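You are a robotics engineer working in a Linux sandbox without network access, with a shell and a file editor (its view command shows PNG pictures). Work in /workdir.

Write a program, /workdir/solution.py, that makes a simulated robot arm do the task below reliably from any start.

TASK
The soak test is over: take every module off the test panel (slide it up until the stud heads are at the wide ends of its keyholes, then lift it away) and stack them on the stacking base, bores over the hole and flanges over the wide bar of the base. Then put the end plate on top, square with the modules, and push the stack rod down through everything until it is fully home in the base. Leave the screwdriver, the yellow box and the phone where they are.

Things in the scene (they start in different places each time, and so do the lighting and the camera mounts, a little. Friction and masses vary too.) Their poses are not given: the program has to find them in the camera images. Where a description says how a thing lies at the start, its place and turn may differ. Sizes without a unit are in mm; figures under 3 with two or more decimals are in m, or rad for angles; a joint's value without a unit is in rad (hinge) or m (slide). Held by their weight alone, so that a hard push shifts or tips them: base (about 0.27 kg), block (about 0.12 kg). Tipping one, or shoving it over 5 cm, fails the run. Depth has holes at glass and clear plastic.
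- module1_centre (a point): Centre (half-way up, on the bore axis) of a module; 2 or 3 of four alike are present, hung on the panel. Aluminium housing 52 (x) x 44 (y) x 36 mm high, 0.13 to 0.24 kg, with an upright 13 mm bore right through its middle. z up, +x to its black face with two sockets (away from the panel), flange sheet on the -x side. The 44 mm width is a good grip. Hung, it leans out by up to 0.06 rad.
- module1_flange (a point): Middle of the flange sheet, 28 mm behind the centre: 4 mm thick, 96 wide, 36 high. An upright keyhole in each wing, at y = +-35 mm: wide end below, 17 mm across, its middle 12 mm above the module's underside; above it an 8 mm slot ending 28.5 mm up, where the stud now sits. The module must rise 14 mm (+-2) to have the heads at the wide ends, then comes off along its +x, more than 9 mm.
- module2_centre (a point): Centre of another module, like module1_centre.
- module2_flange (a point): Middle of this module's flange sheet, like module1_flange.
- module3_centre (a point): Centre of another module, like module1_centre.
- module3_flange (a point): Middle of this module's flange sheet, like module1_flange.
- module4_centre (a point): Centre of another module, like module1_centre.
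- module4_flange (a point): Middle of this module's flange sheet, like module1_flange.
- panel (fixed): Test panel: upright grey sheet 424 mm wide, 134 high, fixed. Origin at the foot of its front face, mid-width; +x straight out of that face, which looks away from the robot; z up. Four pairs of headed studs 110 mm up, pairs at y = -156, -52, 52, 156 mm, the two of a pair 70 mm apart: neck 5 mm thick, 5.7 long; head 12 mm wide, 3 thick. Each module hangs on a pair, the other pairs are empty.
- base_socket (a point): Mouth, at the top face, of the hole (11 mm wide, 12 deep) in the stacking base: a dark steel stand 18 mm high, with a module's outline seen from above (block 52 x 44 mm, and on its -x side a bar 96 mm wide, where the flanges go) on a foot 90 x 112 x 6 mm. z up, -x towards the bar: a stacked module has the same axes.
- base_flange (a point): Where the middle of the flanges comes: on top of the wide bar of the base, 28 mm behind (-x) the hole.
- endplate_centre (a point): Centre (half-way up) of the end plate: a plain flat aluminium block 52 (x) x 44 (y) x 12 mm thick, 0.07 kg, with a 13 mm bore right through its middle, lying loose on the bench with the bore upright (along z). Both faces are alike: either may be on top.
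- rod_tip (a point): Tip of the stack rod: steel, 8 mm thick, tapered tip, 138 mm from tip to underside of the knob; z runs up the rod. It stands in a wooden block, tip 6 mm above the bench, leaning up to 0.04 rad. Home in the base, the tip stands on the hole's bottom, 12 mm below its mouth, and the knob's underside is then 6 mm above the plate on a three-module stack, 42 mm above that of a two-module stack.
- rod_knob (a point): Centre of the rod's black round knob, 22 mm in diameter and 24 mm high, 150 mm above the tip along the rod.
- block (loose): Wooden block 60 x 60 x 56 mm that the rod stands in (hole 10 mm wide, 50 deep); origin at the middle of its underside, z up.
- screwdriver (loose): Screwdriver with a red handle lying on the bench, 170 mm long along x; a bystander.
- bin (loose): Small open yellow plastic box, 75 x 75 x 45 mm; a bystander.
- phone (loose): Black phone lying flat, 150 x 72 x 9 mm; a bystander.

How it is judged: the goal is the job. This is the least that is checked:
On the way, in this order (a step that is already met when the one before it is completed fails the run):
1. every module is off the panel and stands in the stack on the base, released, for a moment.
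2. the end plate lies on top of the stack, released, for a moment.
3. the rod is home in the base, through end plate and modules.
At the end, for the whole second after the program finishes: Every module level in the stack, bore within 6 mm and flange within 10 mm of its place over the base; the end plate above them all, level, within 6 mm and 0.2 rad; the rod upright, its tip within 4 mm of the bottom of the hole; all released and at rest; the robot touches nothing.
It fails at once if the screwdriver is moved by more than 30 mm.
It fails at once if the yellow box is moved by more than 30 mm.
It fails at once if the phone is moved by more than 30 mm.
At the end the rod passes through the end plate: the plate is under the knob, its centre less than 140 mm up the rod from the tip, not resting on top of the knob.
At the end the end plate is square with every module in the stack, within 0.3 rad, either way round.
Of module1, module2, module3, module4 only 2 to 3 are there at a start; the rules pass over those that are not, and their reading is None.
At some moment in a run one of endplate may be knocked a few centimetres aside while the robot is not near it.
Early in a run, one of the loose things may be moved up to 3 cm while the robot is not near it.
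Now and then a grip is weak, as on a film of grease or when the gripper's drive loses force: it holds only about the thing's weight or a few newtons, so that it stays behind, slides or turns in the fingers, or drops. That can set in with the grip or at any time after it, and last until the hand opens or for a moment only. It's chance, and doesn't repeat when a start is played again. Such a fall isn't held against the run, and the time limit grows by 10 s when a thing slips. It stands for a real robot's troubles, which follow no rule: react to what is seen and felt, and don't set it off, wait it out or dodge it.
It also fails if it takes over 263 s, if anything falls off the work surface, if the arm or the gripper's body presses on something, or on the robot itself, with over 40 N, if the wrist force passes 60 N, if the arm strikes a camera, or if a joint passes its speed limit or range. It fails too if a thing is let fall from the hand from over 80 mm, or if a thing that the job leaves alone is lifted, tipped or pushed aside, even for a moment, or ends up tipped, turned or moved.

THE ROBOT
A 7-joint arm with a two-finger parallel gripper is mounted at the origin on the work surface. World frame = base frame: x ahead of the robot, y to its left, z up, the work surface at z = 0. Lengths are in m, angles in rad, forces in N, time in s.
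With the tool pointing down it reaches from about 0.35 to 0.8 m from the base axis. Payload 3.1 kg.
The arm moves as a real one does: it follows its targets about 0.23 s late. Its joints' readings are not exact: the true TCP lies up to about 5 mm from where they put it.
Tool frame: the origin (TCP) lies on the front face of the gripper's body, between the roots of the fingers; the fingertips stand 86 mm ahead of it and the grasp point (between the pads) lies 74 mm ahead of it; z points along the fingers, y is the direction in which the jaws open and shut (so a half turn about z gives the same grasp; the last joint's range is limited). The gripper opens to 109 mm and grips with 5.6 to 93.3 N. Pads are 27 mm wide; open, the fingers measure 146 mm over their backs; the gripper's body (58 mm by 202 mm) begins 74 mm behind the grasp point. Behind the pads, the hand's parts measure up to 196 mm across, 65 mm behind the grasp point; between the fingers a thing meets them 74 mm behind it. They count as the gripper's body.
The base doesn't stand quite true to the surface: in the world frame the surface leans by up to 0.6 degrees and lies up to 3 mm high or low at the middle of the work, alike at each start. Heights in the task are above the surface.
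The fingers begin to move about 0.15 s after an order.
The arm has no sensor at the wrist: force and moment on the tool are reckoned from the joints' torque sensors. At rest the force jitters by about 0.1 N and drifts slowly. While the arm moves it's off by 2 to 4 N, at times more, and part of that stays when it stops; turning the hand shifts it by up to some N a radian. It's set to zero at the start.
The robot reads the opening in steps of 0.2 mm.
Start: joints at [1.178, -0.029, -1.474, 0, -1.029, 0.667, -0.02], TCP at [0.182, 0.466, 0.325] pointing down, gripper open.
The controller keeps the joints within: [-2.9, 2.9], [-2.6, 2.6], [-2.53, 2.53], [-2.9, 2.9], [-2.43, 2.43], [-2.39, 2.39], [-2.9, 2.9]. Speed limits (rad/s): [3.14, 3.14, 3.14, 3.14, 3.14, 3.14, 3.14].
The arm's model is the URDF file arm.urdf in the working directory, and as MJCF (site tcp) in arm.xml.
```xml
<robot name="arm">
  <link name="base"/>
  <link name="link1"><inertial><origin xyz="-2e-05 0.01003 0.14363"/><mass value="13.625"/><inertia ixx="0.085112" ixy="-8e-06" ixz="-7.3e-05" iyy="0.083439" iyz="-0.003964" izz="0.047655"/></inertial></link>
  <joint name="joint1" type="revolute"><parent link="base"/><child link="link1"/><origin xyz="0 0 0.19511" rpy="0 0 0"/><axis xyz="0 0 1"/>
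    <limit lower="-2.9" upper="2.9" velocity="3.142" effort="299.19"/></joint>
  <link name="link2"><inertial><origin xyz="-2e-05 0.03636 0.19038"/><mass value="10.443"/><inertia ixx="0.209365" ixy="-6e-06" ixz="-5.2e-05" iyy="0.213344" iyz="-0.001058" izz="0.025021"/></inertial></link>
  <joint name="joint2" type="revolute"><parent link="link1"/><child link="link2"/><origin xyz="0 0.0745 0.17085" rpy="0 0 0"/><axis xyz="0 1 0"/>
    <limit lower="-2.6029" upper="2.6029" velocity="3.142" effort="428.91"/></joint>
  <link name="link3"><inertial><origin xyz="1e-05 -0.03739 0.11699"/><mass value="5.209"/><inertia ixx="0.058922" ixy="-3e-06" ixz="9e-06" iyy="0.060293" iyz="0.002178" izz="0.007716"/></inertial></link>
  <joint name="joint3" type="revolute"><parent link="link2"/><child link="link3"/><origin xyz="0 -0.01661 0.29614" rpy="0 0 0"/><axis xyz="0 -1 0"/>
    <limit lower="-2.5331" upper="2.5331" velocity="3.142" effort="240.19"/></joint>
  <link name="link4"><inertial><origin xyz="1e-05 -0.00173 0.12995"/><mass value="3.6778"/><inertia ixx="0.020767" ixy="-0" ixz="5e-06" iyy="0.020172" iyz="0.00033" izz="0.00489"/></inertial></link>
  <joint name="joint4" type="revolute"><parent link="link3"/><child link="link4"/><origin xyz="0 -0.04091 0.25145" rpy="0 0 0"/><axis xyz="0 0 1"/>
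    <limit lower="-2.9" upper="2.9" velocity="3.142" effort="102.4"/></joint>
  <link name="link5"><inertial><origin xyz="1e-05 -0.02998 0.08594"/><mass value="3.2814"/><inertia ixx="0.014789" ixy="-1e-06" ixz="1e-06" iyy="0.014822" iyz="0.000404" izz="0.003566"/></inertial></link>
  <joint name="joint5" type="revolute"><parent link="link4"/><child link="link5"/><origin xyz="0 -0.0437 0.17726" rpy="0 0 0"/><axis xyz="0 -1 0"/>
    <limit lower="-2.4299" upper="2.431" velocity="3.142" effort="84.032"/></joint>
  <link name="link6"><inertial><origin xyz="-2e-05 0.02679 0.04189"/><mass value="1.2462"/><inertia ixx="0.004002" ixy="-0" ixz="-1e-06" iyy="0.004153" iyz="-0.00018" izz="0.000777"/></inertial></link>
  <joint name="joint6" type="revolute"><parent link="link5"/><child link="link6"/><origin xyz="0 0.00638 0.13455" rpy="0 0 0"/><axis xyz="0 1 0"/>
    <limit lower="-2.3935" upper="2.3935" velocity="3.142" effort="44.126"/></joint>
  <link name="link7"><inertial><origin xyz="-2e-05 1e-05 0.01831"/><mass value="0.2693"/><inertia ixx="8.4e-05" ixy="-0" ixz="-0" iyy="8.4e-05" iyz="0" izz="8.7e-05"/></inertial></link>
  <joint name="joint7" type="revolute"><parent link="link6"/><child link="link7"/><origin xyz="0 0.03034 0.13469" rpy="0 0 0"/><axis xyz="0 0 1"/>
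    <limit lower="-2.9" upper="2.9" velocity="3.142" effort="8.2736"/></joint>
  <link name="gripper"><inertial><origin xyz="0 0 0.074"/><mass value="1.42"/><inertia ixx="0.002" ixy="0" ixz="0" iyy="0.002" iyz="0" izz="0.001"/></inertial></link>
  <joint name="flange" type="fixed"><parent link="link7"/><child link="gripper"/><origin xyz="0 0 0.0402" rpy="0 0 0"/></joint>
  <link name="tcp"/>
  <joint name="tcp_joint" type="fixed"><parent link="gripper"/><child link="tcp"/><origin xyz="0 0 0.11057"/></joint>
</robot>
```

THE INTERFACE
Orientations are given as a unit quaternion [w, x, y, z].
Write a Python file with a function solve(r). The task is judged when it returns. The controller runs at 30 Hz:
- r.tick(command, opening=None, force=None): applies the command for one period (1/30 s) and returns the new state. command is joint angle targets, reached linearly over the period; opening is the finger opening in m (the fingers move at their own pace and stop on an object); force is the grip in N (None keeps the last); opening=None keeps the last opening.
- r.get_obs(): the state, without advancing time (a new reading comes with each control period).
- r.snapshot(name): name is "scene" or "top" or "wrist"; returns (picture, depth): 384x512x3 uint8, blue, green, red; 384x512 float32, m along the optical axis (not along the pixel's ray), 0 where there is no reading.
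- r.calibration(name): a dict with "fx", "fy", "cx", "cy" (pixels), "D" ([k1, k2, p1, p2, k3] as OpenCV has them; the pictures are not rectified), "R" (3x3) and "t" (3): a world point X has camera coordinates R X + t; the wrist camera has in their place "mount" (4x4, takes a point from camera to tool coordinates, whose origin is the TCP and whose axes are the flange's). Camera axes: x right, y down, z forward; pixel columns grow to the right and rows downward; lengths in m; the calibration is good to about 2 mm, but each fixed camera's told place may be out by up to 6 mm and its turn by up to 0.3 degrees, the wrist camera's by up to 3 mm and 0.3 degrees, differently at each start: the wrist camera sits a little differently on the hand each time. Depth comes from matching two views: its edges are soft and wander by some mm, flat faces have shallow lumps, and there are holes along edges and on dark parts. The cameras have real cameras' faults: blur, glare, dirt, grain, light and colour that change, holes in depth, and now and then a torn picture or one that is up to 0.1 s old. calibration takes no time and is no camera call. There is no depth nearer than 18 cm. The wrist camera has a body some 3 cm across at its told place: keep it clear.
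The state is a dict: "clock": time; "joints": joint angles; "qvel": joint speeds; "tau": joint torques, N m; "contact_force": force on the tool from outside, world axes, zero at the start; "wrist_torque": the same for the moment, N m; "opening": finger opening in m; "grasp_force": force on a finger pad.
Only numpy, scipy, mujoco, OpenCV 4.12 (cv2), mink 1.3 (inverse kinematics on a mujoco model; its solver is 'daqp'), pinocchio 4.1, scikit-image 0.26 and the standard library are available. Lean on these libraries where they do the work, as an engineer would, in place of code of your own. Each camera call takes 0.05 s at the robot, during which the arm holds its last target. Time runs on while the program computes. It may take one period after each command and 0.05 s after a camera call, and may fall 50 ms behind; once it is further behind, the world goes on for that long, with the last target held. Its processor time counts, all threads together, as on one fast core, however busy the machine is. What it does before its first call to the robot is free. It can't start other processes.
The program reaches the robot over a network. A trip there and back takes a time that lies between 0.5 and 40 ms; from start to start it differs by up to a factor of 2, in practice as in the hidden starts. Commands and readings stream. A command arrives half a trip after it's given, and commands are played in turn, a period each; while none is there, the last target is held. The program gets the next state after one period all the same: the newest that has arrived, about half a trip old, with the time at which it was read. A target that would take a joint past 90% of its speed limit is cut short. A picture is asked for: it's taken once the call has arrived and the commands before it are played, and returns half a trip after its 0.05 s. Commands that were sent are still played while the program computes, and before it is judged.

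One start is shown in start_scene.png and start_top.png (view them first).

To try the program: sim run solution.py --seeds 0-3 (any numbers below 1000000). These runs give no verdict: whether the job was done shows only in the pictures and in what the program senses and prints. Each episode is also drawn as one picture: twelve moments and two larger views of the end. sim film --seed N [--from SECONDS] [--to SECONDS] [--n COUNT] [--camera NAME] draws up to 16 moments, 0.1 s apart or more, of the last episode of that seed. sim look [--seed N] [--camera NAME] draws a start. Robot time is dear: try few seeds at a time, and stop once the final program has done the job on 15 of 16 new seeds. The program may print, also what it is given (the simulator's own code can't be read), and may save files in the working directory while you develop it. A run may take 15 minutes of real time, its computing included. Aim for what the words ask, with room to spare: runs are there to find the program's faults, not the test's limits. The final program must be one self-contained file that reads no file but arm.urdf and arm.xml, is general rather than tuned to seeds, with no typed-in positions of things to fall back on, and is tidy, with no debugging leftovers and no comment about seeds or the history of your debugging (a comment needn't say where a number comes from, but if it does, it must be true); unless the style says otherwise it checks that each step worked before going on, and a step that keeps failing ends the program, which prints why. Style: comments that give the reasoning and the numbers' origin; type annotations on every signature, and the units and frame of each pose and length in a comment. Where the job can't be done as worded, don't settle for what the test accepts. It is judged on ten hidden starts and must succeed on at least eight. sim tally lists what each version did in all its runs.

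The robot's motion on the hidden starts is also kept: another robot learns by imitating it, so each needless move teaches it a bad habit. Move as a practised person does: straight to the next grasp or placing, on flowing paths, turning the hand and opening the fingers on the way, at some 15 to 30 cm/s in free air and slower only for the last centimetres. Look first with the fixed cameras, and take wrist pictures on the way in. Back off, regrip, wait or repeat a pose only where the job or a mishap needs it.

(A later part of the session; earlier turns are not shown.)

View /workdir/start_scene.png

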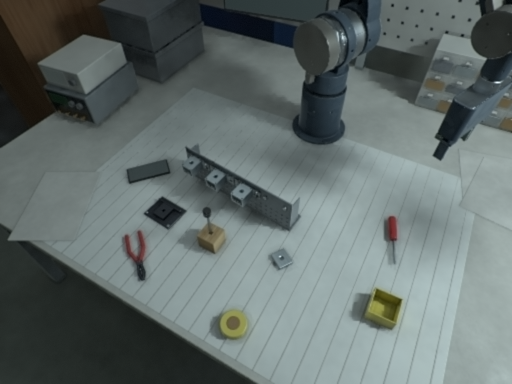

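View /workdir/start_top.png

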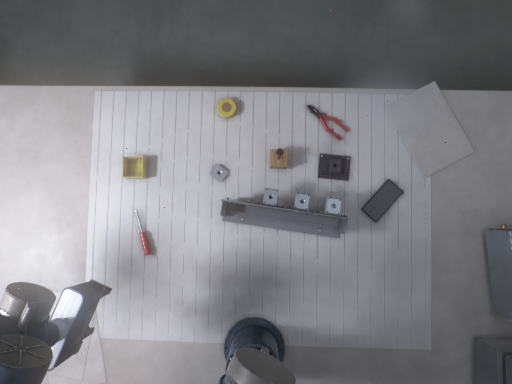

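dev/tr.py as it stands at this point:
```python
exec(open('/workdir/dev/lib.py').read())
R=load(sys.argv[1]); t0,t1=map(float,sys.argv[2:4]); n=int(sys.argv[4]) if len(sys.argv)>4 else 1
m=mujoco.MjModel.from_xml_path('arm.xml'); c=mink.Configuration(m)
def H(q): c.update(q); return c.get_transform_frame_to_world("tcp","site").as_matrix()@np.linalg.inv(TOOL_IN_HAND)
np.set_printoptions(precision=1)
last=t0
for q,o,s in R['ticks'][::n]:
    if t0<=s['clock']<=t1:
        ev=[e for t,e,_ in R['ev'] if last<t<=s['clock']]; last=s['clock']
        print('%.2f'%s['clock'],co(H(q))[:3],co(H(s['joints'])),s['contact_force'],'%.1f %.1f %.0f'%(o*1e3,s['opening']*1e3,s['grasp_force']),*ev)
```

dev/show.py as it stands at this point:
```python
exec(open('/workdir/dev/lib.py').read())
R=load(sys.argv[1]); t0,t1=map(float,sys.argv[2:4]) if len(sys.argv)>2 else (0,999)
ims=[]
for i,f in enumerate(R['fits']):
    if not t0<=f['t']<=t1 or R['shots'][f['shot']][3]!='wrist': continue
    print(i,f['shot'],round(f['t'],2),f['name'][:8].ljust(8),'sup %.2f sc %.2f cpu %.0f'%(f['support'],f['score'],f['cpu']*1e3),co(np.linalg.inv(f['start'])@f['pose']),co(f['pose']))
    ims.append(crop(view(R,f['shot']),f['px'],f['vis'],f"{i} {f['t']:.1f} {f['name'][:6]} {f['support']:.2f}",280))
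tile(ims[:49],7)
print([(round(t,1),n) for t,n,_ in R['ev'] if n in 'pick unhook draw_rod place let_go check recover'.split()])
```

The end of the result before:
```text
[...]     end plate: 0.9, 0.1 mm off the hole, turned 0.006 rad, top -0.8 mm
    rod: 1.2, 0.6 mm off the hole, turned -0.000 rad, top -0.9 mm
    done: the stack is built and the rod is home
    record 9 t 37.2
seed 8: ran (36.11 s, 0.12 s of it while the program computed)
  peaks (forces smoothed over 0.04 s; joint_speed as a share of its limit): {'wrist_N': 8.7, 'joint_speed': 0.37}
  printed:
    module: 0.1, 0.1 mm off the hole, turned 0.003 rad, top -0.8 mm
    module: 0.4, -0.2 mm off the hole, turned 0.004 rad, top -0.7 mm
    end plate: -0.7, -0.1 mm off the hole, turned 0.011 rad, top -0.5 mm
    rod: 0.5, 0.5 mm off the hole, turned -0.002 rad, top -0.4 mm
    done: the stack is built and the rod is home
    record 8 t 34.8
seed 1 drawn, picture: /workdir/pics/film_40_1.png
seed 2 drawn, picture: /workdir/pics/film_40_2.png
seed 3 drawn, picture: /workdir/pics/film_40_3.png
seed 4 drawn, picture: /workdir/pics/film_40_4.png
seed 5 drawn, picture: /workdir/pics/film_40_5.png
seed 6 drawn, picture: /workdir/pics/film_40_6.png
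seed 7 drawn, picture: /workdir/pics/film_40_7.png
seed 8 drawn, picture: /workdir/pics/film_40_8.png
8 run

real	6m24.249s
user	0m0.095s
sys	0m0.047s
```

```bash
cd /workdir; python3 dev/tr.py 2 3.5 9 2;  python3 dev/show.py 2; cp pics/v.png pics/a.png; python3 dev/show.py 3; python3 dev/tr.py 3 4 9 2; python3 -c "
import cv2,numpy as np
cv2.imwrite('pics/v.png',np.vstack([cv2.imread('pics/a.png'),cv2.imread('pics/v.png')]))"
```

View /workdir/pics/v.png

```text
3.50 [518.1 191.4 104.8] [517.7 191.4 105.4 126.3  58.8  12.6] [-6.2  0.8  0.4] 0.0 68.1 0
3.57 [518.1 191.4 104.8] [518.6 191.8 105.7 126.5  56.4  13. ] [-5.9  0.8  0.5] 0.0 67.2 0
3.63 [518.1 191.4 104.8] [518.8 191.9 105.5 126.6  55.9  13.1] [-5.9  0.9  0.5] 0.0 58.5 0
3.70 [518.1 191.4 104.8] [518.6 191.8 105.3 126.7  56.3  13. ] [-6.   0.8  0.2] 0.0 46.0 0
3.82 [518.1 191.4 104.8] [518.6 191.7 105.3 126.7  56.2  12.9] [-5.2  0.4  1.6] 0.0 43.9 35 pick end unhook
3.88 [518.1 191.4 104.9] [518.6 191.7 105.3 126.7  56.2  12.9] [-5.2  0.8  2.5] 0.0 43.9 35
3.95 [518.1 191.4 106.3] [518.6 191.7 105.2 126.7  56.3  12.9] [-5.1  0.7  3. ] 0.0 43.9 35
4.02 [518.2 191.4 109.4] [518.6 191.7 105.3 126.7  56.2  12.9] [-4.9  0.9  2.3] 0.0 43.9 35
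4.08 [518.4 191.4 113.4] [518.6 191.7 105.3 126.7  56.4  12.8] [-4.6  1.3 -0.3] 0.0 43.9 35
4.15 [518.5 191.3 116.8] [518.6 191.7 105.8 126.7  56.7  12.7] [-3.1  1.6 -3.6] 0.0 43.9 35
4.22 [518.6 191.3 119.4] [518.6 191.5 108.2 126.8  57.1  12.4] [-3.1  1.  -4.2] 0.0 43.9 35
4.28 [518.6 191.3 120.2] [518.6 191.6 111.9 127.   57.3  12.3] [-4.   1.4 -3.5] 0.0 43.9 35
4.35 [518.6 191.3 119.6] [518.7 191.6 115.3 127.1  57.2  12.4] [-5.2  1.5 -3. ] 0.0 43.9 35
4.42 [518.5 191.3 118.9] [518.7 191.6 117.4 127.2  57.1  12.4] [-5.2  1.  -3.1] 0.0 43.9 35
4.48 [518.5 191.3 118.8] [518.7 191.6 118.2 127.2  57.   12.4] [-5.   1.  -3.5] 0.0 43.9 35 see_load
0 0 0.0 <lambda> sup 0.96 sc 0.82 cpu 23 [-0.76  1.98 -0.06  0.   -0.   -0.  ] [ 178.53  463.93  246.45 1198.21   10.32    1.64]
11 3 2.61 module_e sup 0.23 sc 0.26 cpu 20 [ 3.61  1.14 -0.12  2.95  0.62  0.  ] [518.55 185.87 102.72 129.74  59.49  12.  ]
12 3 2.64 module_e sup 0.76 sc 0.64 cpu 22 [-2.01 -0.61 -0.1  45.5  -2.39 -0.05] [518.08 191.65 103.14 122.31  56.51  14.26]
13 4 2.87 module_e sup 0.75 sc 0.64 cpu 22 [-0.14 -0.18 -0.15  3.93 -1.35 -0.  ] [517.95 191.45 102.84 126.94  57.64  12.27]
14 5 3.82 model    sup 0.64 sc 0.67 cpu 16 [-0.19 -0.44  0.   -0.19  0.    0.  ] [518.45 191.25 105.31 126.49  56.3   12.9 ]
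15 6 4.58 model    sup 0.69 sc 0.70 cpu 15 [  0.22   0.55  -2.22  -0.05 -34.3    0.  ] [518.69 192.19 116.02 126.69  22.69  12.42]
[(0.0, 'pick'), (3.8, 'unhook'), (4.6, 'recover')]
0 0 0.0 <lambda> sup 0.88 sc 0.82 cpu 20 [-1.86 -0.44 -0.69  0.    0.    0.  ] [ 180.35  462.01  245.82 1198.22   10.34    1.65]
11 3 2.49 module_e sup 0.73 sc 0.57 cpu 20 [ 1.69 -2.48  0.15 13.34  0.44  0.  ] [458.38 140.97 101.56 231.43  56.76   9.29]
12 4 2.85 module_e sup 0.78 sc 0.60 cpu 16 [ 0.1  -0.08  0.21  0.1   0.39  0.  ] [458.51 140.92 101.71 232.    56.66   8.38]
13 5 3.77 model    sup 0.70 sc 0.61 cpu 15 [-0.19  0.36  0.   -0.63  0.    0.  ] [459.19 141.12 104.19 230.94  54.92   8.39]
14 6 4.53 model    sup 0.74 sc 0.63 cpu 20 [  0.22  -0.39  -0.29  -0.67 -12.92   0.  ] [459.69 140.78 116.77 231.38  42.64   8.35]
15 7 7.67 model    sup 0.84 sc 0.74 cpu 15 [  0.58  -0.11   0.33  -0.04 -13.62   0.  ] [ 537.34 -318.3    94.79  288.61  -12.19   12.7 ]
16 7 7.71 base_edg sup 0.95 sc 0.80 cpu 38 [-2.03  2.62  0.   13.79  0.    0.  ] [ 536.09 -318.14   14.87  304.29   -2.58    8.95]
17 8 8.26 model    sup 0.88 sc 0.75 cpu 17 [  0.61  -0.11   0.48   0.2  -12.92  -0.  ] [ 538.46 -318.84   57.37  303.97  -18.04    7.83]
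18 8 8.29 base_edg sup 0.93 sc 0.79 cpu 40 [-0.12  0.04  0.    0.06 -0.    0.  ] [ 535.97 -318.14   14.91  304.33   -2.2     9.21]
[(0.0, 'pick'), (3.8, 'unhook'), (4.9, 'place'), (8.3, 'recover')]
4.00 [458.8 140.9 110.3] [459.4 140.9 104.1 231.9  54.7   8.1] [ 1.4 -3.5  2.5] 0.0 43.9 35
4.07 [458.9 140.9 114. ] [459.4 141.  104.3 231.9  54.9   8.3] [ 2.3 -2.6 -1.6] 0.0 43.9 35
4.13 [459.  140.9 117.1] [459.3 141.1 105.8 232.   55.4   8.5] [ 2.9 -1.8 -2.6] 0.0 43.9 35
4.20 [459.1 140.9 118.9] [459.4 141.1 109.3 232.   55.6   8.4] [ 1.7 -1.9 -1.8] 0.0 43.9 35
4.27 [459.1 140.9 118.9] [459.4 141.1 112.8 232.1  55.7   8.4] [ 1.9 -1.8 -1.6] 0.0 43.9 35
4.33 [459.1 140.9 118. ] [459.4 141.1 115.4 232.1  55.6   8.4] [ 2.  -1.9 -1.4] 0.0 43.9 35
4.40 [459.1 140.9 117.7] [459.4 141.1 116.8 232.2  55.6   8.4] [ 2.3 -1.6 -1.4] 0.0 43.9 35
4.53 [459.1 140.9 117.7] [459.4 141.1 117.2 232.2  55.5   8.4] [ 3.4 -1.3 -2. ] 0.0 43.9 35 see_load see_load end
4.59 [459.2 140.9 117.7] [459.4 141.1 117.3 232.1  55.6   8.4] [ 3.5 -1.2 -2. ] 0.0 43.9 35
4.66 [460.8 141.3 117.7] [459.4 141.1 117.4 232.1  55.7   8.4] [ 4. -1. -2.] 0.0 43.9 35
4.72 [464.8 142.3 117.7] [459.4 141.1 117.7 232.2  56.1   8.4] [ 4.1 -1.2 -2.2] 0.0 43.9 35
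4.79 [469.7 143.4 117.7] [459.5 141.2 118.5 232.3  58.4   8.3] [ 1.5 -1.6 -1. ] 0.0 43.9 35
4.86 [474.  144.4 117.7] [460.2 141.4 118.5 232.5  62.1   8.2] [-0.6 -2.3 -0.9] 0.0 43.9 35
4.92 [477.9 145.4 117.7] [463.8 142.4 118.  232.6  61.1   8.3] [-0.6 -2.3 -0.7] 0.0 43.9 35 unhook end place
4.99 [481.2 145.7 120.6] [468.3 143.6 117.7 232.8  59.2   8.4] [-0.5 -1.8 -0.8] 0.0 43.9 35
5.06 [482.5 144.2 133.2] [471.9 144.5 117.7 233.1  59.5   8.5] [-0.4 -1.4 -1.7] 0.0 43.9 35
5.12 [482.1 141.2 153.8] [474.1 144.6 119.4 233.2  62.4   8.6] [-0.  -1.5 -3.6] 0.0 43.9 35
5.19 [481.6 138.1 174.7] [475.5 143.8 125.8 233.3  65.2   8.7] [-0.9 -1.5 -4.3] 0.0 43.9 35
5.26 [481.8 135.6 192.3] [477.9 142.6 138.  233.2  63.6   8.8] [-0.9 -1.6 -4.1] 0.0 43.9 35
5.33 [482.1 133.  209.1] [480.4 140.8 154.5 233.1  59.5   8.5] [-1.4 -1.8 -2.2] 0.0 43.9 35
5.39 [483.  126.3 221.6] [482.7 138.9 171.9 233.4  54.8   8.4] [-2.1 -1.  -1.7] 0.0 43.9 35
5.46 [484.9 111.1 224.5] [483.8 136.3 188.4 234.8  52.3   8.8] [-2.2 -0.4 -1.5] 0.0 43.9 35
5.53 [487.5  90.5 220.8] [485.4 131.5 202.4 237.6  48.5   9.4] [-3.   1.  -0.6] 0.0 43.9 35
5.59 [490.   70.9 217.5] [487.5 122.  211.7 240.   44.3   9.3] [-2.2  1.6  0.3] 0.0 43.9 35
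5.66 [492.2  53.6 215.6] [488.7 107.8 215.6 240.7  44.4   8.6] [-1.9 -0.1 -0.8] 0.0 43.9 35
5.72 [494.4  36.5 213.2] [490.2  91.8 217.1 241.1  44.2   8.2] [-1.4 -0.9 -0.5] 0.0 43.9 35
5.79 [496.5  19.5 210.8] [491.9  75.1 217.3 242.1  43.5   8. ] [-1.1 -0.6 -0.4] 0.0 43.9 35
5.86 [498.7   2.5 208.7] [492.4  58.1 216.2 243.5  45.5   8.5] [-2.5 -1.5 -0.7] 0.0 43.9 35
5.92 [500.8 -14.6 206.7] [494.4  41.3 214.5 245.2  44.    8.8] [-2.9 -0.7 -0.9] 0.0 43.9 35
5.99 [503.  -31.7 204.7] [496.5  24.4 213.  247.1  41.2   8.7] [-2.2 -0.5 -1.5] 0.0 43.9 35
6.06 [505.2 -48.7 202.7] [499.    7.5 211.9 249.2  37.8   8.4] [-1.7 -0.5 -1.3] 0.0 43.9 35
6.12 [507.3 -65.8 200.7] [501.3  -9.6 210.  251.2  34.9   8.1] [-1.  -0.5 -1. ] 0.0 43.9 35
6.19 [509.5 -82.8 198.7] [502.5 -26.4 207.3 253.3  34.9   8.9] [-1.7 -0.7 -1.6] 0.0 43.9 35
6.26 [511.7 -99.9 196.7] [504.2 -43.3 204.9 255.4  33.9   9.4] [-0.5 -1.6 -2. ] 0.0 43.9 35
6.33 [ 513.8 -117.   194.7] [506.6 -60.3 203.  257.6  31.1   9.3] [-0.2 -2.1 -2. ] 0.0 43.9 35
6.39 [ 516.  -134.   192.7] [508.8 -77.4 201.1 259.7  28.7   9.2] [-1.2 -1.2 -2.4] 0.0 43.9 35
6.46 [ 518.2 -151.1  190.7] [511.2 -94.4 199.  261.8  25.8   8.9] [-2.8 -0.9 -2. ] 0.0 43.9 35
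6.53 [ 520.3 -168.1  188.7] [ 513.8 -111.6  196.9  264.    22.6    8.2] [-2.3 -1.8 -2.4] 0.0 43.9 35
6.59 [ 522.5 -185.2  186.7] [ 515.9 -128.8  194.9  266.1   20.7    8. ] [-2.2 -0.9 -2. ] 0.0 43.9 35
6.66 [ 524.7 -202.2  184.7] [ 517.8 -146.   192.8  268.2   19.1    7.8] [-2.1 -0.9 -1.9] 0.0 43.9 35
6.72 [ 526.8 -219.3  182.7] [ 519.8 -163.2  190.7  270.4   17.4    7.5] [-1.2 -0.3 -2.5] 0.0 43.9 35
6.79 [ 529.  -236.4  180.7] [ 521.9 -180.4  188.7  272.5   15.6    7.3] [-0.6 -0.9 -2.3] 0.0 43.9 35
6.86 [ 531.2 -253.4  178.7] [ 523.9 -197.4  186.6  274.7   13.5    7.6] [-1.1 -0.4 -1.3] 0.0 43.9 35
6.92 [ 533.3 -270.5  176.7] [ 526.  -214.3  184.5  276.9   11.6    7.9] [-1.3 -0.5 -1.7] 0.0 43.9 35
6.99 [ 535.4 -287.3  174.4] [ 528.1 -231.4  182.3  279.     9.6    8.1] [-1.6 -0.8 -0.9] 0.0 43.9 35
7.06 [ 537.1 -300.6  167.7] [ 530.2 -248.4  180.2  281.     7.5    8.3] [-1.7 -1.1 -1.2] 0.0 43.9 35
7.12 [ 538.  -307.4  152.7] [ 532.4 -265.3  177.5  282.4    4.8    7.3] [-2.  -1.3 -0.5] 0.0 43.9 35
7.19 [ 538.4 -310.3  132.9] [ 534.9 -280.8  172.7  282.9    1.2    4.8] [-2.1 -2.   1.2] 0.0 43.9 35
7.26 [ 538.9 -314.3  114.5] [ 536.1 -292.6  163.7  283.7   -0.2    4.4] [-2.7 -2.5  1.2] 0.0 43.9 35
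7.33 [ 539.6 -319.7   98.3] [ 536.3 -300.4  150.3  285.3    0.4    6.7] [-2.8 -1.5 -0.2] 0.0 43.9 35
7.39 [ 540.  -323.    86.4] [ 537.  -306.8  135.1  287.1    0.3    8.4] [-1.7 -0.4 -1.3] 0.0 43.9 35
7.46 [ 540.  -322.9   80.5] [ 537.4 -312.5  119.9  288.1    0.1    9.2] [-1.5 -1.4 -1.7] 0.0 43.9 35
7.53 [ 539.8 -321.3   77.3] [ 537.  -316.5  105.7  288.4    1.2   11.1] [-1.7 -2.3 -2. ] 0.0 43.9 35
7.59 [ 539.7 -320.6   72.4] [ 536.7 -318.3   94.5  288.8    1.4   12.7] [-2.3 -2.1 -2.3] 0.0 43.9 35 see_load
7.71 [ 539.7 -320.5   67. ] [ 538.7 -319.6   83.3  290.8   -2.4   10.1] [-2.  -1.9 -2.5] 0.0 43.9 35 see_load end see_base see_base end
7.78 [ 539.6 -320.4   63.2] [ 540.1 -320.2   79.5  291.5   -5.     7.5] [-1.9 -1.2 -1.7] 0.0 43.9 35
7.84 [ 538.2 -319.4   60.5] [ 540.9 -320.8   75.4  292.1   -6.6    5.6] [-1.9 -2.1 -1.6] 0.0 43.9 35
7.91 [ 536.7 -318.3   57.9] [ 540.5 -320.4   70.8  294.    -6.4    6.2] [-1.3 -2.3 -1.8] 0.0 43.9 35
7.97 [ 536.4 -318.1   55. ] [ 539.2 -319.5   66.3  297.4   -5.2    7.8] [-1.6 -2.2 -1.4] 0.0 43.9 35
8.04 [ 537.  -318.5   52.3] [ 538.4 -319.    62.7  300.8   -4.8    8.3] [-1.2 -1.8 -1.5] 0.0 43.9 35
8.11 [ 537.1 -318.5   49.5] [ 538.1 -318.9   59.7  302.9   -5.1    8. ] [-1.2 -1.7 -0.7] 0.0 43.9 35
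8.18 [ 537.1 -318.5   46.6] [ 537.8 -318.9   56.9  303.9   -5.1    7.8] [-1.5 -2.1 -0.9] 0.0 43.9 35 see_load
8.29 [ 537.1 -318.5   43.8] [ 537.4 -318.9   53.1  305.8   -4.5    8.9] [-3.  -2.8 11.3] 0.0 43.9 35 see_load end see_base see_base end feel_down feel_down end recover
```

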